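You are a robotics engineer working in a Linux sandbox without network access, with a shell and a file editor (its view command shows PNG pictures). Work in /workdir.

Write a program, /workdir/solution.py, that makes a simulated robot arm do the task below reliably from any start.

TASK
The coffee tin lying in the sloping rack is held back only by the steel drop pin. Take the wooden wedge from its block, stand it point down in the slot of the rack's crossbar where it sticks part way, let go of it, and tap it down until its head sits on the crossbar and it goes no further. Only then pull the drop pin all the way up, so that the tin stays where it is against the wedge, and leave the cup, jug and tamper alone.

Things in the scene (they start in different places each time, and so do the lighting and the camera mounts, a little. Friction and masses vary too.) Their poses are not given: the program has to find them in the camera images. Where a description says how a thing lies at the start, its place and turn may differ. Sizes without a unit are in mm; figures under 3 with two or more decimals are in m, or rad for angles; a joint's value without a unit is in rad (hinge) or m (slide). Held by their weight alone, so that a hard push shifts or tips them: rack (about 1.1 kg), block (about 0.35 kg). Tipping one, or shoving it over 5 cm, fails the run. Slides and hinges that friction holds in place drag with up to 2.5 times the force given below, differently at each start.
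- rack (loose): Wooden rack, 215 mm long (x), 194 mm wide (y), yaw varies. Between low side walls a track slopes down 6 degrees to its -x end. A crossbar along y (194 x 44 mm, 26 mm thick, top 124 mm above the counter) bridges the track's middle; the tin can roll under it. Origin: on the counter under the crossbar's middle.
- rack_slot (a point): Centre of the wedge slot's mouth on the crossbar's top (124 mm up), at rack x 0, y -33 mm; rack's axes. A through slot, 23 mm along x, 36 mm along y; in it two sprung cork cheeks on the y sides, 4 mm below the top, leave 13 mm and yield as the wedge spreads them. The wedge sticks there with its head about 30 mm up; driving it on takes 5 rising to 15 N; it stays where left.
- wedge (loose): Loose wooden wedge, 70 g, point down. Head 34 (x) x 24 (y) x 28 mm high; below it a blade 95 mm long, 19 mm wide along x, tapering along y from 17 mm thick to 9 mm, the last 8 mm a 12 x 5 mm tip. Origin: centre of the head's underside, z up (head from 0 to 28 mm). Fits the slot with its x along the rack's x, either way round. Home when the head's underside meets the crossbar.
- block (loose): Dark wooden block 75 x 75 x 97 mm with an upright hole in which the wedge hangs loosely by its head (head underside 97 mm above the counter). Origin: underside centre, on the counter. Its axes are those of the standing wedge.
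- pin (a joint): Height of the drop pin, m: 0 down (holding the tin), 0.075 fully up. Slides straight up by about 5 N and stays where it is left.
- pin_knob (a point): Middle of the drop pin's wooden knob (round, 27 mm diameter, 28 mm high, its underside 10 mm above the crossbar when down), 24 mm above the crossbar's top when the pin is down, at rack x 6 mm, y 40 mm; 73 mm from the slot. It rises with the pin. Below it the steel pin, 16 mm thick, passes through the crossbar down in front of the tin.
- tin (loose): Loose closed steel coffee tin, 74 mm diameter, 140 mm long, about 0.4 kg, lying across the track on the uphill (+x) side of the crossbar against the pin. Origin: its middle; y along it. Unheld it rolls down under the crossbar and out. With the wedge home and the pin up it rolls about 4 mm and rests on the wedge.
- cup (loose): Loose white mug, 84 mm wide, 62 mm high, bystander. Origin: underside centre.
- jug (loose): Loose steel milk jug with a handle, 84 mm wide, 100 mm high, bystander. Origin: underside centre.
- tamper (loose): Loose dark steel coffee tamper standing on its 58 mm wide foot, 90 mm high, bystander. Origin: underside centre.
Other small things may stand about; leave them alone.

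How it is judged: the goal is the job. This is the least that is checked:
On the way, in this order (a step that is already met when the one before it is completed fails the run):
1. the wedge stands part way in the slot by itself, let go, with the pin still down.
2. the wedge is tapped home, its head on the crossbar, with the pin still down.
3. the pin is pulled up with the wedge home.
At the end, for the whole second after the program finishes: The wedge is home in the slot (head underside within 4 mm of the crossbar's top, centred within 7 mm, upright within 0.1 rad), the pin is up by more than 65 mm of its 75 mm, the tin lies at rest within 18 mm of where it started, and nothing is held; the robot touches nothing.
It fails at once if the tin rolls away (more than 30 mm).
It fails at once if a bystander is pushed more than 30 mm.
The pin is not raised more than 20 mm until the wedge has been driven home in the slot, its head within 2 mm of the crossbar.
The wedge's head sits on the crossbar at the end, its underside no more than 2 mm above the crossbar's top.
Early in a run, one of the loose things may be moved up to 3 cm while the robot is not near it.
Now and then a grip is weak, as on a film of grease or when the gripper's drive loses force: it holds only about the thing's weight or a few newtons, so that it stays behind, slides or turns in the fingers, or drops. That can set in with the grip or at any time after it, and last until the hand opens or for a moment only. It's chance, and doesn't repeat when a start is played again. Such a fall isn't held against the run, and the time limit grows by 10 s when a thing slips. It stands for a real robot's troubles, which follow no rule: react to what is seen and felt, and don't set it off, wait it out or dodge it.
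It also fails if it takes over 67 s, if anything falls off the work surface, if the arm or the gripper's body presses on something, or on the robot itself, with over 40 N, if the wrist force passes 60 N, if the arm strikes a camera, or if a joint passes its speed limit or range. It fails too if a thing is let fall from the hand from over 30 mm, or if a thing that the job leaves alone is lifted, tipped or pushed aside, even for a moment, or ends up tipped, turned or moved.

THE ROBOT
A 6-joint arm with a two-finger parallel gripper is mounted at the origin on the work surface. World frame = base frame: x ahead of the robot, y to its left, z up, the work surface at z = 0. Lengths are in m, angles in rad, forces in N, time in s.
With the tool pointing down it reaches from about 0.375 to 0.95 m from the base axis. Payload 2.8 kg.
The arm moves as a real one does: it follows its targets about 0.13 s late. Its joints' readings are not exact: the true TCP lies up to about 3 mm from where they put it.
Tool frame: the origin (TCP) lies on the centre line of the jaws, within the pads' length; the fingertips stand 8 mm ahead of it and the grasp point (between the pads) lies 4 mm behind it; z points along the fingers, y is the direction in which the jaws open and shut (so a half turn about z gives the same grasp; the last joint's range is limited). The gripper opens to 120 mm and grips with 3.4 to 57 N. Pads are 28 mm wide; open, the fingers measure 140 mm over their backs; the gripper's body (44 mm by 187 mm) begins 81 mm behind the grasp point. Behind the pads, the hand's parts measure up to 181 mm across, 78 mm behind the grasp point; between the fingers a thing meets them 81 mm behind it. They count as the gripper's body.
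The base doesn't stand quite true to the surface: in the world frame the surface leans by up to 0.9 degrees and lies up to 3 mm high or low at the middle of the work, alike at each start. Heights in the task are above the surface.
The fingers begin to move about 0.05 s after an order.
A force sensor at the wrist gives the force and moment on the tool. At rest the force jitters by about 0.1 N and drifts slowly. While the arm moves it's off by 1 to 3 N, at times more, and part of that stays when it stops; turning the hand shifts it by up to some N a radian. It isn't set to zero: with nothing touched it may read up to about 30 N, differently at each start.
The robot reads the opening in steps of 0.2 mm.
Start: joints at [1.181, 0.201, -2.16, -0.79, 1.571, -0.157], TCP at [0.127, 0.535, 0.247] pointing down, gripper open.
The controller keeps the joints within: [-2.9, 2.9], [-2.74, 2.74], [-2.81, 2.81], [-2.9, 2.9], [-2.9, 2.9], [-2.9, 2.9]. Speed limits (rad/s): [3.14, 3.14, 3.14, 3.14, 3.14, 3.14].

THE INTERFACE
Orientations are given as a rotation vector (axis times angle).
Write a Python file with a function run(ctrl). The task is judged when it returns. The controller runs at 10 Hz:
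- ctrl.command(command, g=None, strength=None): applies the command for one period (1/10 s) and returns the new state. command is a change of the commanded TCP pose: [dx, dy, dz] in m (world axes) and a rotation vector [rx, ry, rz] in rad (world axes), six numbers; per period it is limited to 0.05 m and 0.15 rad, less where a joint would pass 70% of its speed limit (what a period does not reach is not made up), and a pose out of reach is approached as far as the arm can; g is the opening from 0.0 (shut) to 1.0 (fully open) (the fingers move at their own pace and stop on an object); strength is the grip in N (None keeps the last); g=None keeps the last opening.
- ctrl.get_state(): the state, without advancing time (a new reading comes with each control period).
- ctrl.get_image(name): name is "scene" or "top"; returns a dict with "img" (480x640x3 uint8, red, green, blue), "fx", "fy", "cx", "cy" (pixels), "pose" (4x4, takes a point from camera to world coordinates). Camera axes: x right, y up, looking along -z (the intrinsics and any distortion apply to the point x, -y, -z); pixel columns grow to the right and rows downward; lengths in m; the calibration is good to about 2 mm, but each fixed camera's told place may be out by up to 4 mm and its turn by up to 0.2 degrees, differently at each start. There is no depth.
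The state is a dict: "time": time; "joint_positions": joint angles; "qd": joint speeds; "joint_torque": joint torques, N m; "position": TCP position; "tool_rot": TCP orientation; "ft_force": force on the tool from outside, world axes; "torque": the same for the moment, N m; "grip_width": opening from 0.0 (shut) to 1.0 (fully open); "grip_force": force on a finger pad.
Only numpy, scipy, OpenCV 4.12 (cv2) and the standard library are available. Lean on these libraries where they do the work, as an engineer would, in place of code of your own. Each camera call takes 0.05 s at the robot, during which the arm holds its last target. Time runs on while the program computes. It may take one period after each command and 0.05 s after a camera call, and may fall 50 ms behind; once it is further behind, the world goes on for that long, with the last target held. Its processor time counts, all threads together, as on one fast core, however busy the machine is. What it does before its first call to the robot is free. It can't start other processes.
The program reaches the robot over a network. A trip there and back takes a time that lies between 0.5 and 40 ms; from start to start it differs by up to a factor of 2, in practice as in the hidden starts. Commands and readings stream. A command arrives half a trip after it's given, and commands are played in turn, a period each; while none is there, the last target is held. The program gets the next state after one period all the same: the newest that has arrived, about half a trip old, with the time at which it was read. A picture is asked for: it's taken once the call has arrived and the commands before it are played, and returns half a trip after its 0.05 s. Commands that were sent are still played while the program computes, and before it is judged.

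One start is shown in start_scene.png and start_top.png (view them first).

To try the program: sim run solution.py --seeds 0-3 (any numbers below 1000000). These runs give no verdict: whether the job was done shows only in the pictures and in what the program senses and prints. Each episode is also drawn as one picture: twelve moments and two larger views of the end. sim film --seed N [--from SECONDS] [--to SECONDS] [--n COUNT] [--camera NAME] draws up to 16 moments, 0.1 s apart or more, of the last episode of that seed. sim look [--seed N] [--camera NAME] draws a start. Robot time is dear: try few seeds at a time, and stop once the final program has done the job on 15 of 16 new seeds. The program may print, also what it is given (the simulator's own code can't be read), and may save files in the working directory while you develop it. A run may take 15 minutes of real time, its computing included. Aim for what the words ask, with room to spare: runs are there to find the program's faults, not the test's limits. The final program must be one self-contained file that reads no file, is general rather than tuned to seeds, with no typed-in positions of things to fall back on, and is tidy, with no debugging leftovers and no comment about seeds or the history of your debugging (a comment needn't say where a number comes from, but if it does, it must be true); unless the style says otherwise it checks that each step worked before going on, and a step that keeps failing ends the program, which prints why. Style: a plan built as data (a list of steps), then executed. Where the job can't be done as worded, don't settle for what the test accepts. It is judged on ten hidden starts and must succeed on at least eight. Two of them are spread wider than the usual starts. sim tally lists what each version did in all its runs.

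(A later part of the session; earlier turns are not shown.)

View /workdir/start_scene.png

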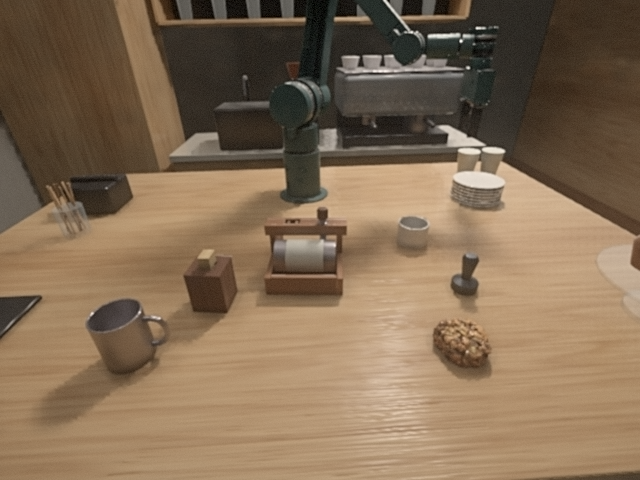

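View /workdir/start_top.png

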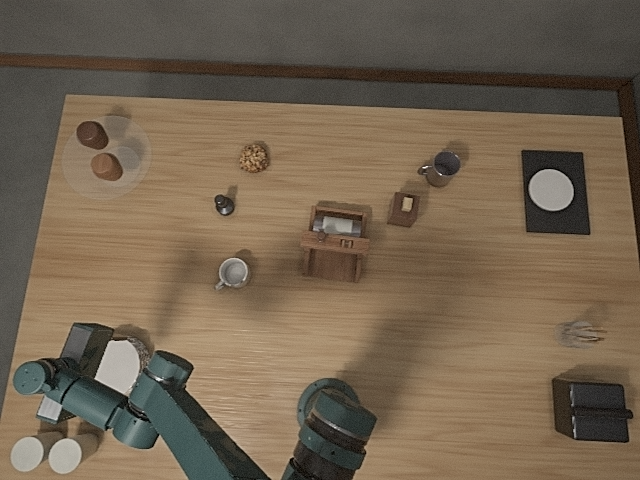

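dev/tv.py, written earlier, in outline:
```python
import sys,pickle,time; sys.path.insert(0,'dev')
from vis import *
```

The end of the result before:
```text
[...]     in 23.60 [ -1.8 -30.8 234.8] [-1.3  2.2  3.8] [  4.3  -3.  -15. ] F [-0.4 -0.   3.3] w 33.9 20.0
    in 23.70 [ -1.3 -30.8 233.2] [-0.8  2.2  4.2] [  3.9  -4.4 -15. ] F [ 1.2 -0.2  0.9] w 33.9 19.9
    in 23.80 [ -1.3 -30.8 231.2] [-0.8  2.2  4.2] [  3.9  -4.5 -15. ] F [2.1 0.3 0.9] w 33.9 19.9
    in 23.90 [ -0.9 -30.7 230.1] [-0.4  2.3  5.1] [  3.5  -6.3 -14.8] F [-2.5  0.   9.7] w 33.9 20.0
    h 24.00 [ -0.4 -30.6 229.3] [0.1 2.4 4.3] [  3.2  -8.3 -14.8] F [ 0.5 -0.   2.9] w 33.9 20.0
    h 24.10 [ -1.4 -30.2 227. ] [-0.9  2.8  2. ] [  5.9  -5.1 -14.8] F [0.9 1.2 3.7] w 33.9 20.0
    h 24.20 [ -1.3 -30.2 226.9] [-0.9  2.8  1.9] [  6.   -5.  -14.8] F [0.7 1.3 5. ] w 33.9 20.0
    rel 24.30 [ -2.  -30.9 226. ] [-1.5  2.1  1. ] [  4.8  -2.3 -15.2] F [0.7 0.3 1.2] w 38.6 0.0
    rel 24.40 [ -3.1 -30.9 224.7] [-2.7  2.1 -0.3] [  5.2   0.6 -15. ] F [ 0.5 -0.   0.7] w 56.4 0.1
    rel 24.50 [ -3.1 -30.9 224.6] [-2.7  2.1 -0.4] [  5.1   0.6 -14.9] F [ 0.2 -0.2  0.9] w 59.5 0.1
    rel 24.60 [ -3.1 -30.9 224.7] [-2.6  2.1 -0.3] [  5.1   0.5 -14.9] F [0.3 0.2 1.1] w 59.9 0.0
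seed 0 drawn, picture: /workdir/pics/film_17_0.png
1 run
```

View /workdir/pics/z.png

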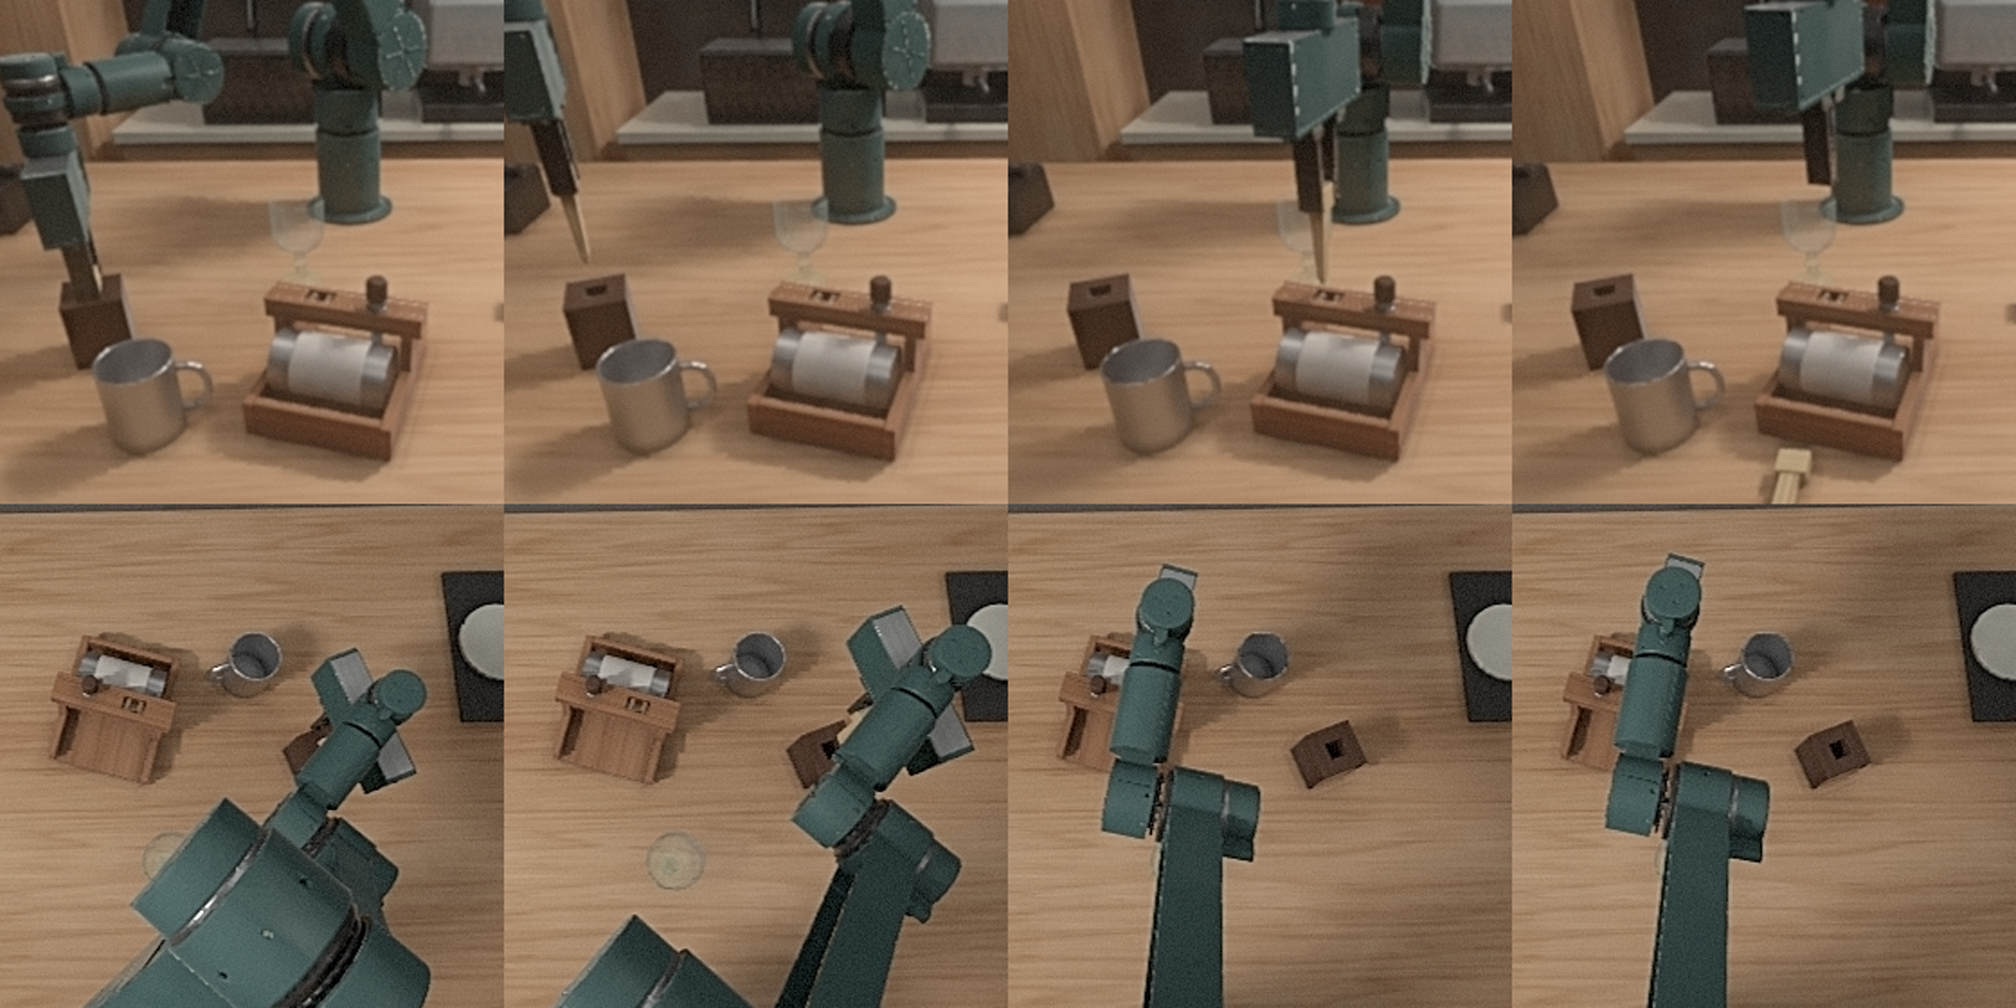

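```bash
cd /workdir; cat > dev/ctl.py <<'E'


SLIDING = (0.02, 0.02, 1e-5, 1e-5, 1e-5, 0.2)


def track(view, shape, last, screens):
    """Where a thing stands now that may have been slid a little over the counter."""
    near = np.arange(-36, 37, 4) * MM
    poses = [Pose(last.p, turn(yaw * UP) @ last.R) for yaw in np.radians(range(-20, 21, 5))]
    guess = search([view], shape, poses, grid(near, near, [0.0]), screens=screens, spacing=12 * MM)[0][1]
    stayed, moved = (fit([view], shape, pose, screens, SLIDING, 0.01, (2, 2, 1.5, 1.5))
                     for pose in (last, guess))
    return moved if moved.score > 1.05 * stayed.score else stayed


# ---------------------------------------------------------------- arm

PERIOD = 0.1
FULL_OPENING = 120 * MM
FINGERTIP = 8 * MM
WRIST_RANGE = 2.6
HALF_TURN = np.diag([-1.0, -1.0, 1.0])


def pointing_down(jaw_yaw):
    """Tool orientation with the fingers down and the jaws opening along the given heading."""
    return turn((jaw_yaw + np.pi / 2) * UP) @ np.diag([1.0, -1.0, -1.0])


class Slipped(Exception):
    """What was in the fingers has left them."""


class Arm:
    """Absolute moves, guarded moves and gauging on top of the incremental controller."""

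    def __init__(self, ctrl):
        self.ctrl = ctrl
        self.state = ctrl.command(np.zeros(6))
        self.target = self.pose
        self.force_zero = self.state["ft_force"]
        self.held_width = None

    @property
    def pose(self):
        return Pose(np.array(self.state["position"]), turn(self.state["tool_rot"]))

    @property
    def force(self):
        return self.state["ft_force"] - self.force_zero

    @property
    def opening(self):
        return self.state["grip_width"] * FULL_OPENING

    def screen(self):
        """The fingers and the gripper's body, as they stand in the cameras' way."""
        half = self.opening / MM / 2
        return [box((-14, 14), (half, half + 12), (-85, 8)), box((-14, 14), (-half - 12, -half), (-85, 8)),
                box((-22, 22), (-94, 94), (-170, -85))], self.pose

    def step(self, target=None, opening=None, strength=None):
        target = target or self.target
        change = np.r_[target.p - self.target.p, turn_between(self.target.R, target.R)]
        g = None if opening is None else float(np.clip(opening / FULL_OPENING, 0, 1))
        self.state, self.target = self.ctrl.command(change, g, strength), target
        if self.held_width and self.opening < self.held_width / 2:
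            self.held_width = None
            raise Slipped

    def wait(self, periods):
        for _ in range(periods):
            self.step()

    def tare(self):
        readings = []
        for _ in range(3):
            self.step()
            readings.append(self.state["ft_force"])
        self.force_zero = np.mean(readings, axis=0)

    def move(self, goal, opening=None, speed=0.3, guard=None):
        """Eased straight move at a mean speed; backs off if pushed up by over `guard` newtons."""
        start, rest = self.target, self.force[2]
        span, spin = goal.p - start.p, turn_between(start.R, goal.R)
        length = np.linalg.norm(span)
        periods = int(np.ceil(max(length / speed, 2 * length ** 0.5, np.linalg.norm(spin) / 0.95) / PERIOD))
        for u in np.linspace(0, 1, max(periods, 1) + 1)[1:]:
            share = u * u * (3 - 2 * u)
            self.step(Pose(start.p + share * span, turn(share * spin) @ start.R), opening)
            if guard and self.force[2] - rest > guard:
                self.move(start)
                raise StepFailed("the hand met something on its way down")

    def arrive(self, goal, opening=None):
        """Move in free space, and make up whatever the controller cut short."""
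        for _ in range(3):
            self.move(goal, opening)
            for _ in range(6):
                self.step()
                if (np.linalg.norm(self.pose.p - goal.p) < 4 * MM
                        and np.linalg.norm(turn_between(self.pose.R, goal.R)) < 0.015):
                    return
            self.target = self.pose
        raise StepFailed("the arm can't reach the place")

    def rise_to(self, height, **options):
        if height > self.target.p[2]:
            self.move(self.target.shifted((height - self.target.p[2]) * UP), **options)

    def handiest(self, *poses):
        """Of tool poses that serve alike, the nearest one that the last joint can reach."""
        def cost(pose):
            swing = np.arctan2(pose.p[1], pose.p[0]) - np.arctan2(self.pose.p[1], self.pose.p[0])
            spin = turn_between(self.pose.R, pose.R)[2]
            wrist = abs(self.state["joint_positions"][5] + swing - spin)
            return wrist > WRIST_RANGE, abs(spin) + 0.2 * wrist
        return min(poses, key=cost)

    def over(self, point, jaw_yaw):
        """The handiest downward tool pose at a point."""
        return self.handiest(*(Pose(point, pointing_down(jaw_yaw + flip)) for flip in (0, np.pi)))

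    def gauge(self, width):
        """Close the jaws slowly about a thing until one touches; returns the thing's middle."""
        self.step(opening=width + 18 * MM, strength=4)
        self.tare()
        for opening in np.arange(width + 16 * MM, width - 6 * MM, -2 * MM):
            self.step(opening=opening)
            jaw, gap = self.pose.R[:, 1], (self.opening - width) / 2
            push = self.force @ jaw
            if self.state["grip_force"] > 0.3 and (abs(push) > 1.0 or abs(gap) < 0.4 * MM):
                middle = self.pose.p + np.sign(push) * gap * jaw
                self.step(opening=width + 30 * MM)
                return middle
        raise StepFailed("the fingers found nothing between them")

    def touch_down(self, distance):
        """Creep down until the fingertips touch; returns their height."""
        self.tare()
        for _ in range(round(distance / MM)):
            self.step(self.target.shifted(-MM * UP))
            if self.force[2] > 2.5:
                return self.pose.p[2] - FINGERTIP
        raise StepFailed("the fingertips found nothing below them")

    def grip(self, width, strength):
        """Close gently on a thing of known width, and check that it is firmly held."""
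        for opening in width + np.array([12, 8, 4, 0]) * MM:
            self.step(opening=opening, strength=strength)
        self.step(opening=0)
        self.wait(2)
        if abs(self.opening - width) > 3 * MM or self.state["grip_force"] < strength / 2:
            why = f"poor grip: {self.opening / MM:.0f} mm, {self.state['grip_force']:.0f} N"
            self.release()
            raise StepFailed(why)
        self.held_width = width

    def release(self):
        self.held_width = None
        self.step(opening=max(self.opening, HEAD_WIDTH) + 24 * MM)
        self.wait(2)


# ---------------------------------------------------------------- the job

CRUISE = 0.21          # height of the empty hand on its way
CARRY = 0.17           # height of the wedge's tip on its way
GRIP_HEIGHT = 12 * MM  # of the TCP above the underside of the wedge's head
TIP = -BLADE * UP
SEEN = 0.25            # least edge score of a thing that is where it is looked for


class Job:
    """What is known of the scene. `rack` and `block` are poses as the cameras have them."""

    def __init__(self, ctrl):
        self.ctrl = ctrl
        self.arm = Arm(ctrl)
        self.shifts = {"scene": np.zeros(2), "top": np.zeros(2)}
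        self.eye_to_hand = np.zeros(3)  # from where a thing is seen to where the arm feels it
        self.rack = self.block = None
        self.wedge = None               # pose of the resting wedge, for the arm
        self.in_hand = None             # pose of the held wedge in the tool frame
        self.pin_height = 0.0

    def look(self, camera="scene"):
        return View([self.ctrl.get_image(camera) for _ in range(2)], self.shifts[camera])

    def on_rack(self, point):
        return self.rack(point) + self.eye_to_hand

    def align(self, point, felt, axis):
        """Take in that a point of the rack was felt at a place, along one axis."""
        self.eye_to_hand = self.eye_to_hand + axis * ((felt - self.on_rack(point)) @ axis)

    def follow(self, name, shape, last, view):
        """The pose of the rack or the block, updated if it has been moved."""
        found = track(view, shape, last, [self.arm.screen()])
        DBG(name, (found.pose.p - last.p) / MM, np.degrees(found.pose.yaw - last.yaw), found.score)
        if found.score < SEEN:
            raise StepFailed(f"lost sight of the {name}")
        moved = np.linalg.norm(found.pose.p - last.p)
        if moved < 2 * MM and np.linalg.norm(turn_between(last.R, found.pose.R)) < 0.03:
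            return last
        print(f"the {name} has moved {moved / MM:.0f} mm")
        return found.pose

    def follow_rack(self, view):
        self.rack = self.follow("rack", RACK_SHAPE, self.rack, view)

    def height_seen(self, view, shape, point, heights):
        """At which of some heights above a point of the rack a shape shows best, and how well."""
        scores = match([view], shape, Pose(self.rack(point), self.rack.R), np.outer(heights, UP), reach=0.7)
        return heights[scores.argmax()], scores.max()


def survey(job):
    views = [job.look(camera) for camera in job.shifts]
    rack = find_rack(views)
    if rack.score < SEEN:
        raise StepFailed("can't find the rack")
    for camera, view, shift in zip(job.shifts, views, rack.shifts):
        job.shifts[camera] += shift
        view.centre += shift
    block = find_block(views, rack.pose)
    if block.score < SEEN:
        raise StepFailed("can't find the wedge in its block")
    job.block = block.pose
    job.rack = track(views[0], RACK_SHAPE, rack.pose, ()).pose
    DBG('survey', rack.pose.p / MM, np.degrees(rack.pose.yaw), rack.score, (job.rack.p - rack.pose.p) / MM, block.pose.p / MM, np.degrees(block.pose.yaw), block.score)
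    job.arm.wait(1)
    job.arm.target = job.arm.pose


def feel_knob(job):
    """Find the rack along its y by touching the knob."""
    arm = job.arm
    arm.rise_to(CRUISE)
    arm.arrive(arm.over(job.on_rack(KNOB + 0.05 * UP), job.rack.yaw + np.pi / 2), KNOB_WIDTH + 36 * MM)
    job.follow_rack(job.look())
    arm.move(arm.over(job.on_rack(KNOB + 0.035 * UP), job.rack.yaw + np.pi / 2))
    arm.move(Pose(job.on_rack(KNOB + 3 * MM * UP), arm.target.R), guard=8)
    job.align(KNOB, arm.gauge(KNOB_WIDTH), job.rack.R[:, 1])


def feel_crossbar(job):
    """Find the slot along the rack's x and z by touching the crossbar's side and top."""
    arm = job.arm
    arm.rise_to(job.on_rack(KNOB)[2] + 35 * MM)
    arm.arrive(arm.over(job.on_rack(SLOT + 0.05 * UP), job.rack.yaw), BAR_WIDTH + 30 * MM)
    arm.move(Pose(job.on_rack(SLOT - 3 * MM * UP), arm.target.R), guard=8)
    job.align(SLOT, arm.gauge(BAR_WIDTH), job.rack.R[:, 0])
    arm.move(Pose(job.on_rack(SLOT + 28 * MM * UP), arm.target.R))
    arm.wait(1)
    arm.step(opening=27 * MM, strength=30)
    arm.move(arm.target.shifted(-10 * MM * UP))
    job.align(SLOT, arm.touch_down(22 * MM) * UP, UP)
    arm.rise_to(CRUISE)
    DBG('eye_to_hand', job.eye_to_hand / MM)
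    if np.linalg.norm(job.eye_to_hand) > 18 * MM:
        job.eye_to_hand = np.zeros(3)
        raise StepFailed("touch and sight disagree about the rack", resume=feel_knob)


def feel_wedge(job):
    """Find the wedge along its y, the one direction in which the grip will not centre it."""
    arm = job.arm

    def above_block(height):
        return arm.over(job.block((BLOCK_TOP + height) * UP) + job.eye_to_hand, job.block.yaw + np.pi / 2)

    arm.rise_to(CRUISE)
    arm.arrive(above_block(0.09), HEAD_WIDTH + 36 * MM)
    job.block = job.follow("block", BLOCK_SHAPE + HEAD_ON_BLOCK, job.block, job.look())
    arm.move(above_block(0.05))
    arm.move(above_block(GRIP_HEIGHT + 4 * MM), guard=8)
    seen, across = job.block(BLOCK_TOP * UP) + job.eye_to_hand, job.block.R[:, 1]
    job.wedge = Pose(seen + across * ((arm.gauge(HEAD_WIDTH) - seen) @ across), job.block.R)
    DBG('wedge y', (job.wedge.p - seen) @ across / MM)


def take_wedge(job):
    arm = job.arm
    hover = job.wedge((HEAD_HEIGHT + 22 * MM) * UP)
    arm.rise_to(hover[2])
    arm.arrive(arm.over(hover, job.wedge.yaw), HEAD_LENGTH + 26 * MM)
    arm.move(Pose(job.wedge(GRIP_HEIGHT * UP), arm.target.R), speed=0.07, guard=8)
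    arm.grip(HEAD_LENGTH, 35)
    job.in_hand = arm.pose.inverse() * job.wedge
    job.in_hand.p[1] = 0
    DBG('in hand', job.in_hand.p / MM)
    arm.rise_to(CARRY + BLADE + GRIP_HEIGHT, speed=0.14)


def hold_wedge_at(job, tip):
    """The handiest tool pose that holds the wedge upright and in line with the slot."""
    return job.arm.handiest(*(Pose(tip - R @ TIP, R) * job.in_hand.inverse()
                              for R in (job.rack.R, job.rack.R @ HALF_TURN)))


def carry_wedge(job):
    job.arm.arrive(hold_wedge_at(job, job.on_rack(SLOT + (CARRY - BAR_TOP) * UP)))
    view = job.look()
    job.follow_rack(view)
    SAVE('carry', view, job.arm.screen(), job.in_hand, job.eye_to_hand, job.rack)


def lower_wedge(job, mouth):
    """Lower the tip through `mouth` until it is resisted; returns the head's height above it."""
    arm = job.arm
    arm.move(hold_wedge_at(job, mouth + 25 * MM * UP))
    arm.tare()
    give = np.zeros(3)
    for _ in range(90):
        tip = (arm.pose * job.in_hand)(TIP) - mouth
        entered, head = tip[2] < -14 * MM, tip[2] + BLADE
        if arm.force[2] > (4.0 if entered else 1.8) or head < 26 * MM:
            break
        if entered:
            give += 0.1 * MM * (arm.force - np.clip(arm.force, -1, 1))
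        pace = 4.0 if entered and head > 42 * MM else 2.5 if tip[2] > 8 * MM else 1.5
        steer = 0.25 * (give - tip)
        arm.step(arm.target.shifted([steer[0], steer[1], -pace * MM]))
        TRACE('lower', tip @ job.rack.R / MM, arm.force @ job.rack.R)
    DBG('lowered', head / MM, tip @ job.rack.R / MM, arm.force @ job.rack.R)
    return head


def stand_wedge(job):
    """Lower the wedge into the slot until it sticks, trying round about if it meets the rim."""
    for dx, dy in [(0, 0), (2.5, 0), (-2.5, 0), (0, 4), (0, -4)]:
        head = lower_wedge(job, job.on_rack(SLOT + np.array([dx, dy, 0]) * MM))
        if head < 60 * MM:
            job.wedge = job.arm.pose * job.in_hand
            return
        print("the wedge met the rim of the slot")
        job.arm.rise_to(job.arm.target.p[2] + BLADE - head + 15 * MM)
    raise StepFailed("the wedge won't enter the slot", resume=carry_wedge)


def let_go(job):
    arm = job.arm
    arm.release()
    arm.rise_to(job.on_rack(SLOT)[2] + 0.105)
    arm.wait(2)
    height, score = job.height_seen(job.look(), HEAD_SHAPE, SLOT, np.arange(0, 60) * MM)
    DBG('head seen', height / MM, score)


def tap(arm, start, bottom):
    """One blow of the fingertips, down to `bottom`; returns how low they got and the peak force."""
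    lowest, peak = np.inf, 0.0
    heights = [*np.linspace(arm.target.p[2], bottom + FINGERTIP, 4)[1:], bottom + FINGERTIP]
    for height in heights + [None] * 3:
        if height is None or peak > 28:
            height = lowest + FINGERTIP + 5 * MM
        arm.step(Pose(np.r_[start.p[:2], height], start.R))
        lowest, peak = min(lowest, arm.pose.p[2] - FINGERTIP), max(peak, arm.force[2])
        TRACE('tap', (arm.pose.p - start.p) / MM, (height - start.p[2]) / MM, arm.force)
    return lowest, peak


def tap_home(job):
    """Tap the head with the shut fingers until it is on the crossbar and a firm tap gains nothing."""
    arm = job.arm
    home = job.on_rack(SLOT + HEAD_HEIGHT * UP)
    start = arm.over(home, job.rack.yaw)
    arm.step(opening=0, strength=40)
    arm.move(start.shifted((FINGERTIP + 42 * MM) * UP), speed=0.06, guard=8)
    arm.tare()
    top, overdrive = arm.pose.p[2] - FINGERTIP, 3 * MM
    for _ in range(16):
        lowest, peak = tap(arm, start, max(top - 7 * MM, home[2]) - overdrive)
        gain, top = top - lowest, lowest
        DBG('tap', (top - home[2]) / MM, peak, overdrive / MM)
        if gain < 0.3 * MM and peak > 18 and abs(top - home[2]) < 1.2 * MM:
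            print(f"the wedge is home: head {(top - home[2]) / MM:+.1f} mm, no further at {peak:.0f} N")
            return
        if gain < MM and peak < 25:
            overdrive += 0.7 * MM
    raise StepFailed(f"the wedge stopped {(top - home[2]) / MM:.1f} mm from home")


def pull_pin(job):
    """Draw the pin up to its stop, giving way sideways, then look whether it stayed there."""
    arm = job.arm
    knob = arm.over(job.on_rack(KNOB + job.pin_height * UP), job.rack.yaw)
    arm.rise_to(knob.p[2] + 38 * MM)
    arm.arrive(knob.shifted(38 * MM * UP), KNOB_WIDTH + 26 * MM)
    arm.move(knob.shifted(-3 * MM * UP), guard=8)
    arm.tare()
    arm.grip(KNOB_WIDTH, 30)
    base, drags = arm.pose.p[2] - job.pin_height, []
    for _ in range(60):
        left, pull = PIN_TRAVEL - (arm.pose.p[2] - base), -arm.force[2]
        TRACE('pin', left / MM, arm.force, arm.opening / MM)
        drags.append(pull)
        if left < -0.5 * MM or pull > 20 or (left < 4 * MM and pull > np.median(drags) + 2.5):
            break
        give = 0.08 * MM * (arm.force - np.clip(arm.force, -1, 1)) * (1, 1, 0)
        arm.step(arm.target.shifted(give + np.clip(0.2 * left, 0.7 * MM, 5 * MM) * job.rack.R[:, 2]))
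    DBG('pulled', left / MM, np.median(drags), pull)
    arm.step(arm.target.shifted(-1.5 * MM * UP))
    arm.release()
    arm.rise_to(job.on_rack(KNOB)[2] + PIN_TRAVEL + 0.06)
    arm.wait(2)
    view = job.look()
    job.pin_height, score = job.height_seen(view, KNOB_SHAPE, np.zeros(3), np.arange(0, 81) * MM)
    DBG('pin seen', job.pin_height / MM, score)
    SAVE('end', view, job.rack)
    DBG('rack', (track(view, FRAME_SHAPE + TIN_SHAPE, job.rack, ()).pose.p - job.rack.p) / MM)


@dataclass
class Step:
    name: str
    action: Callable
    tries: int = 3


PLAN = [
    Step("find the rack and the wedge", survey),
    Step("feel the knob", feel_knob),
    Step("feel the crossbar", feel_crossbar),
    Step("feel the wedge", feel_wedge),
    Step("take the wedge", take_wedge),
    Step("carry the wedge to the slot", carry_wedge),
    Step("stand the wedge in the slot", stand_wedge),
    Step("let go of the wedge", let_go),
    Step("tap the wedge home", tap_home),
    Step("pull the pin", pull_pin),
]


def run(ctrl):
    job = Job(ctrl)
    actions = [step.action for step in PLAN]
    failures = [0] * len(PLAN)
    index = 0
    while index < len(PLAN):
        step = PLAN[index]
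        DBG('==', step.name, job.arm.state['time'])
        try:
            step.action(job)
            index += 1
        except StepFailed as failure:
            failures[index] += 1
            print(f"{job.arm.state['time']:.1f} s, {step.name}: {failure}")
            if failures[index] >= step.tries:
                print(f"stopped: could not {step.name}")
                return
            index = actions.index(failure.resume or step.action)
    print(f"done after {job.arm.state['time']:.1f} s")
E
cat > dev/dbg.py <<'E'

import pickle
np.set_printoptions(precision=1,suppress=True,linewidth=200)
def DBG(*a): print(*[("%.2f"%x if isinstance(x,(float,np.floating)) else x) for x in a])
def TRACE(*a):
    if VERBOSE: DBG(*a)
_S={'img':[],'st':[]}
def _plain(x):
    if isinstance(x,Pose): return ('P',x.p,x.R)
    if isinstance(x,View): return ('V',x.rgb,x.camera.p,x.camera.R,x.focal,x.centre)
    if isinstance(x,tuple): return _plain(x[1])
    return x
def SAVE(k,*a): _S.setdefault(k,[]).append([_plain(x) for x in a])
_run=run
class _C:
    def __init__(s,c): s.c=c
    def command(s,*a):
        st=s.c.command(*a); _S['st'].append(st); return st
    def get_image(s,n):
        d=s.c.get_image(n); _S['img'].append((n,d)); return d
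def run(ctrl):
    try: _run(_C(ctrl))
    finally:
        tag="%.5f"%_S['img'][0][1]['pose'][0][3]; print('TAG',tag)
        pickle.dump(_S,open(f'/workdir/data/r_{tag}.pkl','wb'))
E
(cat dev/vis.py dev/ctl.py dev/dbg.py; echo VERBOSE=1) > dev/exp.py; sim run dev/exp.py --seeds 0
```

```text
seed 0: ran (47.3 s, 0.78 s of it while the program computed)
  peaks (forces smoothed over 0.04 s; joint_speed as a share of its limit): {'wrist_N': 20.76, 'joint_speed': 0.47}
  printed:
    == find the rack and the wedge 0.10
    survey [571.8  -2.7  -1.2] -17.01 0.33 [-0.1  0.4  0. ] [ 503.5 -336.1    2.7] 19.79 0.54
    == feel the knob 0.95
    rack [-0.   0.1  0. ] -0.01 0.47
    == feel the crossbar 5.64
    eye_to_hand [0.2 2.  1.1]
    == feel the wedge 12.74
    block [-0.2  3.  -0. ] 0.28 0.49
    the block has moved 3 mm
    wedge y 0.89
    == take the wedge 16.66
    in hand [ 0.3  0.  13.3]
    == carry the wedge to the slot 21.36
    rack [0.4 0.  0. ] 0.01 0.47
    == stand the wedge in the slot 22.76
    lower [ 0.7  0.4 26.6] [-0.5 -0.3 -0. ]
    lower [ 0.3  0.7 26.2] [-0.3  0.1  0.7]
    lower [ 0.4  0.7 24.7] [-0.4  0.1  0.1]
    lower [-0.4  0.7 21.7] [-0.1  0.   0. ]
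    lower [-0.5  0.7 19.1] [-0.5  0.1 -0.2]
    lower [-0.5  0.6 16.6] [-0.1  0.   0.3]
    lower [-0.5  0.6 14.1] [0.2 0.  0.5]
    lower [-0.4  0.7 11.6] [-0.2  0.   0.5]
    lower [-0.3  0.7  9.1] [-0.4 -0.4  0.5]
    lower [-0.2  0.7  6.6] [-0.1  0.3  0.5]
    lower [-0.3  0.7  4.1] [-0.7  0.1  0.3]
    lower [-0.2  0.3  2.3] [-0.6 -0.2  0.2]
    lower [ 0.2 -0.4  0.9] [-0.3 -0.1  0.1]
    lower [ 0.3 -0.9 -0.6] [-0.5  0.1  0.4]
    lower [ 0.3 -1.  -2.1] [0.  0.2 0.2]
    lower [ 0.3 -1.  -3.6] [-0.1 -0.   0. ]
    lower [ 0.3 -1.  -5.2] [-0.  -0.4  0. ]
    lower [ 0.3 -1.  -6.6] [-0.3 -0.1  0.4]
    lower [ 0.3 -1.  -8.1] [0.  0.1 0.3]
    lower [ 0.3 -1.  -9.7] [ 0.1 -0.3 -0.1]
    lower [  0.3  -1.  -11.2] [-0.2 -0.1  0.5]
    lower [  0.3  -1.  -12.7] [-0.1  0.   0.8]
    lower [  0.3  -1.  -14.2] [-0.2 -0.   0.6]
    lower [  0.4  -0.3 -15.7] [-0.3 -0.2  0.9]
    lower [  0.3   0.4 -18.9] [-0.1 -0.4  0.8]
    lower [ -0.3   0.9 -23.2] [-0.2 -0.2 -0. ]
    lower [ -0.3   1.1 -27.2] [-0.3 -0.2  0. ]
    lower [ -0.3   1.1 -31.1] [ 0.  -0.7  0.3]
    lower [ -0.1   1.1 -35.1] [ 0.3 -0.1  0.4]
    lower [ -0.1   1.1 -39. ] [-0.  -0.6  0.3]
    lower [ -0.   1. -43.] [-0.2 -0.3  0.6]
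    lower [  0.1   0.8 -47. ] [ 0.1 -1.4  0.4]
    lower [  0.1   0.6 -50.9] [-0.9 -1.7  0.7]
    lower [  0.2   0.4 -54.9] [-0.3 -1.9  0.9]
    lower [  0.    0.1 -58.8] [ 0.1 -1.3  0.5]
    lower [ -0.    0.  -61.2] [-1.  -0.9  2.1]
    lower [  0.4  -0.  -62.5] [-2.  -0.3  4.9]
    lowered 31.52 [  1.    0.  -63.5] [-2.  -0.3  4.9]
    == let go of the wedge 27.27
    head seen 28.00 0.27
    == tap the wedge home 28.37
    tap [ 0.9  0.8 51.4] 47.20 [0.2 0.3 0.6]
    tap [ 0.8  0.9 49.3] 44.39 [-0.4  0.6  0.4]
    tap [ 0.5  1.  46.1] 41.59 [-0.   0.4 -0.2]
    tap [ 0.3  1.  43.2] 41.59 [-0.1  0.9  0.4]
    tap [ 0.1  1.  42.5] 48.24 [-0.1  0.4  0.1]
    tap [-0.5  1.  43.2] 47.49 [ 0.2  0.4 -0.1]
    tap [-1.   1.2 44.8] 47.49 [ 0.3 -0.2  0.4]
    tap 34.49 0.61 3.00
    tap [-1.2  1.3 45.2] 42.49 [0.3 0.2 0.8]
    tap [-1.1  1.4 45. ] 37.49 [-0.2  0.8  0.3]
    tap [ 1.7  0.6 43.2] 32.49 [0.4 0.4 0.1]
    tap [ 2.4  0.4 38.2] 32.49 [ 0.4 -0.1  0.4]
    tap [ 2.   0.6 36.3] 43.18 [ 0.  -0.3  0.6]
    tap [-0.2  1.  37.4] 41.35 [-1.2 -0.2  0.1]
    tap [-0.2  1.  39.9] 41.35 [-0.1  0.3  0.8]
    tap 28.35 0.78 3.00
    tap [-0.6  1.3 39.9] 36.35 [0.1 0.1 0.7]
    tap [-0.3  1.4 39.7] 31.35 [-0.5  0.4  0.8]
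    tap [ 2.3  0.7 37.4] 26.35 [0.2 0.1 0.7]
    tap [ 3.6  0.3 33.4] 26.35 [0.  0.3 7. ]
    tap [ 2.3  0.6 30.8] 38.42 [0.6 0.3 0.8]
    tap [-0.6  1.2 32. ] 35.81 [-1.2  0.4 -0.6]
    tap [-0.3  1.  34.6] 35.81 [-0.1 -0.3  1.1]
    tap 22.81 6.99 3.00
    tap [-0.8  1.3 34.3] 30.81 [-0.2  0.1  0.1]
    tap [-0.3  1.4 34.2] 25.81 [-0.5  0.8  0.5]
    tap [ 2.1  0.8 31.5] 20.81 [0.4 0.7 0.5]
    tap [ 4.1  0.2 28.3] 20.81 [-0.1  0.4  7.7]
    tap [ 2.9  0.5 25.8] 33.31 [0.9 0.  1.3]
    tap [-0.5  1.2 27. ] 30.76 [-1.2  0.4 -0.5]
    tap [-0.1  0.9 29.8] 30.76 [ 0.3 -0.6  1.1]
    tap 17.76 7.71 3.00
    tap [-0.6  1.2 29.4] 25.76 [ 0.3  0.1 -0. ]
    tap [-0.1  1.3 29.3] 20.76 [-0.4  0.6  0.4]
    tap [ 2.2  0.8 26.5] 15.76 [0.2 0.8 1.1]
    tap [ 4.   0.2 23.3] 15.76 [0.  0.4 8.7]
    tap [ 3.   0.4 20.9] 28.28 [ 1.1 -0.4  2.7]
    tap [-0.6  1.3 21.9] 25.94 [-1.6  0.   0. ]
    tap [-0.1  0.9 25. ] 25.94 [ 0.2 -0.6  1. ]
    tap 12.94 8.73 3.00
    tap [-0.7  1.2 24.5] 20.94 [-0.2  0.1  0.3]
    tap [-0.2  1.4 24.4] 15.94 [-0.4  0.8  0.9]
    tap [ 2.   0.8 21.5] 10.94 [0.8 0.7 1.2]
    tap [ 4.2  0.2 18.6] 10.94 [0.2 0.9 9.3]
    tap [ 3.1  0.4 16.2] 23.60 [1.2 0.1 2.5]
    tap [-0.5  1.3 17.2] 21.23 [-1.4  1.3 -0.8]
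    tap [ 0.2  0.9 20.4] 21.23 [ 0.1 -0.5  1. ]
    tap 8.23 9.30 3.00
    tap [-0.5  1.1 20. ] 16.23 [ 0.4 -0.1  0.2]
    tap [-0.   1.3 19.8] 11.23 [-0.2  0.3  0.5]
    tap [ 2.   0.8 16.7] 6.23 [ 0.4 -0.2  0.9]
    tap [ 4.1  0.3 13.9] 6.23 [-1.5  0.5 11.4]
    tap [ 3.   0.5 11.5] 18.88 [0.9 0.1 3.5]
    tap [-0.5  1.3 12.6] 16.52 [-1.6  0.4 -0.9]
    tap [ 0.2  0.9 15.9] 16.52 [ 0.1 -0.4  1.2]
    tap 3.52 11.43 3.00
    tap [-0.4  1.1 15.4] 12.68 [ 0.1 -0.4  0.4]
    tap [-0.5  1.4 15.2] 8.84 [-0.2  0.4 -0.1]
    tap [ 1.5  0.9 13.8] 5.00 [ 0.1 -0.1  0.6]
    tap [ 2.7  0.5 10.9] 5.00 [-4.8  1.1 11.5]
    tap [ 3.   0.5 10.3] 15.92 [-1.2  0.6  8. ]
    tap [-0.1  1.  10.6] 15.31 [-1.2  0.7 -0.4]
    tap [-0.1  1.  13.6] 15.31 [ 0.2 -0.4  0.5]
    tap 2.31 11.49 3.00
    tap [-0.6  1.3 13.7] 11.88 [ 0.3 -0.2  0.3]
    tap [-0.8  1.4 13.6] 8.44 [-0.1  0.7 -0.1]
    tap [ 0.9  0.9 12.9] 5.00 [-0.2  0.5  0.9]
    tap [ 1.8  0.6 10. ] 5.00 [-5.4  1.5 10.4]
    tap [2.4 0.5 9.9] 15.00 [-4.6  1.1  9.1]
    tap [ 0.3  0.8 10.5] 14.85 [-0.3 -0.8 -0.1]
    tap [-0.   0.8 13.1] 14.85 [ 0.2 -0.4  0.4]
    tap 1.85 10.37 3.00
    tap [-0.4  1.1 13.5] 11.33 [0.1 0.1 0.4]
    tap [-0.6  1.3 13.2] 7.82 [-0.5  0.3  0.2]
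    tap [ 1.   0.8 12.4] 4.30 [0.4 0.3 1.1]
    tap [2.  0.6 9.6] 4.30 [-7.3  1.8 11.6]
    tap [2.6 0.5 9.5] 14.61 [-7.5  1.7 13.4]
    tap [ 0.6  0.7 10.2] 14.49 [-0.7 -0.4 -0.3]
    tap [ 0.1  0.8 12.8] 14.49 [-0.2 -0.4  0.3]
    tap 1.49 13.36 3.70
    tap [-0.3  1.1 13.1] 10.86 [0.1 0.1 0.3]
    tap [-0.5  1.2 12.9] 7.23 [-0.2  0.6  0.3]
    tap [ 1.2  0.8 11.9] 3.60 [0.1 0.1 0.3]
    tap [2.1 0.5 9.4] 3.60 [-8.8  1.8 11.8]
    tap [3.1 0.3 9.4] 14.42 [-5.   1.4 11.9]
    tap [0.5 0.7 9.9] 14.38 [-0.4  0.1 -0.1]
    tap [ 0.3  0.7 12.8] 14.38 [-0.1 -0.8  0.8]
    tap 1.38 11.87 4.40
    tap [-0.3  1.1 13.1] 10.55 [ 0.1 -0.   0.6]
    tap [-0.4  1.2 12.9] 6.73 [-0.1  0.4  0.1]
    tap [ 1.3  0.8 11.5] 2.90 [ 0.4 -0.1  1. ]
    tap [2.5 0.5 9.2] 2.90 [-9.7  1.4 14.1]
    tap [3.5 0.3 9.1] 14.22 [-5.1  1.  12.9]
    tap [0.6 0.8 9.6] 14.14 [-1.3 -0.1 -0.4]
    tap [ 0.4  0.6 12.6] 14.14 [ 0.1 -0.7  1. ]
    tap 1.14 14.11 5.10
    tap [-0.2  1.  12.9] 10.16 [-0.4 -0.1  0.7]
    tap [-0.3  1.2 12.7] 6.18 [-0.2  0.4  0. ]
    tap [ 1.4  0.7 11.1] 2.20 [-0.1  0.3  1. ]
    tap [2.8 0.5 8.8] 2.20 [-10.7   1.9  17. ]
    tap [3.5 0.3 8.3] 13.78 [-4.5  1.1 11.3]
    tap [0.6 0.8 9. ] 13.31 [-1.  -0.3  0. ]
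    tap [ 0.6  0.6 12.2] 13.31 [ 0.2 -0.3  0.8]
    tap 0.31 16.97 5.80
    tap [ 0.   0.9 12.3] 9.38 [-0.1  0.1  0.4]
    tap [-0.1  1.2 12. ] 5.44 [-0.   0.7  0.1]
    tap [ 1.7  0.7 10.5] 1.50 [0.7 0.1 0.7]
    tap [2.8 0.4 8. ] 1.50 [-11.    1.7  15.8]
    tap [3.9 0.2 7.9] 12.99 [-4.3  1.5 12.5]
    tap [0.8 0.8 8.4] 12.92 [-1.3  0.8 -0.4]
    tap [ 0.7  0.5 11.7] 12.92 [-0.3 -0.4  1. ]
    tap -0.08 15.79 6.50
    tap [ 0.1  0.9 11.9] 8.88 [-0.2 -0.2  0.5]
    tap [ 0.   1.2 11.7] 4.84 [-0.2  0.7  0.1]
    tap [ 1.8  0.7 10. ] 0.80 [-0.4  0.3  0.7]
    tap [3.3 0.3 7.9] 0.80 [-11.    2.2  19.1]
    tap [4.3 0.1 7.8] 12.85 [-6.   1.5 16.1]
    tap [0.7 0.8 8.2] 12.85 [-1.8 -0.3 -0.6]
    tap [ 0.6  0.5 11.4] 12.85 [ 0.1 -0.8  1.1]
    tap -0.15 19.08 7.20
    the wedge is home: head -0.2 mm, no further at 19 N
    == pull the pin 39.88
    pin 75.00 [ 4.  -1.2 -0.8] 26.25
    pin 75.01 [ 4.7 -1.3 -1.1] 26.25
    pin 74.98 [ 5.2 -1.2 -3.4] 26.25
    pin 73.17 [ 3.  -0.4 -5.3] 26.25
    pin 67.03 [ 1.9 -0.2 -4.5] 26.25
    pin 61.25 [-2.1  0.3 -4.8] 26.25
    pin 55.03 [-2.5  1.3 -4.3] 26.25
    pin 48.87 [-3.2  0.8 -4.2] 26.25
    pin 43.19 [-3.2  1.1 -4.4] 26.25
    pin 37.75 [-3.3  0.2 -4.1] 26.25
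    pin 32.42 [-3.1  1.4 -4.8] 26.25
    pin 27.20 [-2.9  0.9 -4.1] 26.25
    pin 22.01 [-2.7  0.7 -4.6] 26.25
    pin 16.87 [-2.7  0.8 -4.1] 26.25
    pin 12.20 [-2.4  1.  -3.6] 26.25
    pin 8.43 [-1.4  0.8 -4. ] 26.25
    pin 5.66 [-0.4  0.6 -4. ] 26.25
    pin 3.75 [-0.2  0.5 -4.1] 26.25
    pin 2.46 [ 0.5  1.3 -4.3] 26.25
    pin 1.62 [ 1.2  1.7 -4.5] 26.25
    pin 0.97 [ 0.7  1.3 -4.6] 26.25
    pin 0.41 [ 1.1  1.4 -4.5] 26.25
    pin -0.15 [ 1.3  0.8 -5.5] 26.25
    pin -0.20 [ 1.6  0.2 -7.1] 26.25
    pulled -0.20 4.33 7.08
    pin seen 78.00 0.47
    rack [ 1.2 -0.9  0. ]
    done after 45.8 s
    TAG 1.17958
seed 0 drawn, picture: /workdir/pics/film_18_0.png
1 run
```

View /workdir/pics/film_18_0.png

```bash
cd /workdir; cat > dev/v2.py <<'E'
import sys,pickle; sys.path.insert(0,'dev')
from tv import *
def un(x):
    if isinstance(x,tuple) and x[0]=='P': return Pose(x[1],x[2])
    if isinstance(x,tuple) and x[0]=='V':
        M=np.eye(4);M[:3,3]=x[2];M[:3,:3]=x[3]*(1,-1,-1)
        return View([dict(img=x[1]*255,pose=M,fx=x[4][0],fy=x[4][1],cx=x[5][0],cy=x[5][1])],0)
    return x
if __name__=="__main__":
    S=pickle.load(open('data/r_1.17958.pkl','rb'))
    v,tool,ih,e,rack=map(un,S['carry'][0]); w=(tool*ih).shifted(-e); ve,_=map(un,S['end'][0])
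    V=[View([d for n,d in S['img'][k:k+2]],0) for k in (0,2)]; r=find_rack(V)
    for q,s in zip(V,r.shifts): q.centre+=s
    print(r.shifts)
    vl=View([d for n,d in S['img'][-4:-2]],r.shifts[0])
    cv2.imwrite('pics/z.png',np.vstack([np.hstack([draw(v,WEDGE_SHAPE,w,[0,0,-.06],50,S=600),draw(vl,FRAME_SHAPE,rack,[0,0,.14],50,S=600),draw(ve,FRAME_SHAPE,rack,[0,0,.14],60,S=600)]),np.hstack([draw(v,HEAD_SHAPE,w,[0,0,-.06],50,S=600)]+[draw(q,RACK_SHAPE,r.pose,[0,0,.06],60,S=600) for q in V])])[...,::-1])
E
python3 dev/v2.py
```

View /workdir/pics/z.png

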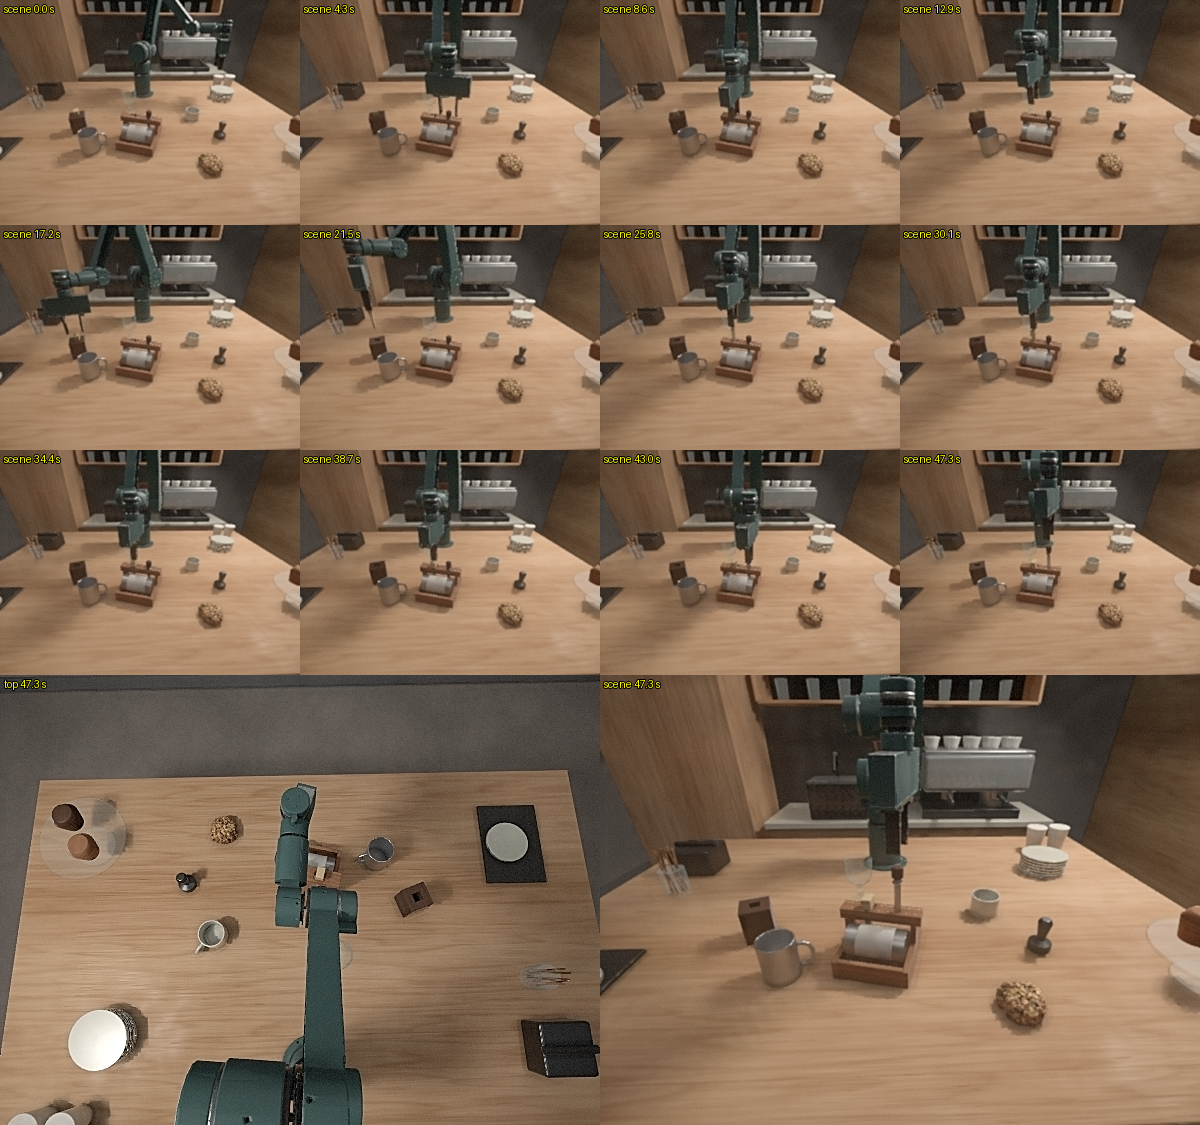

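```text
[[-0.4 -2.3]
 [-1.1  2. ]]
```

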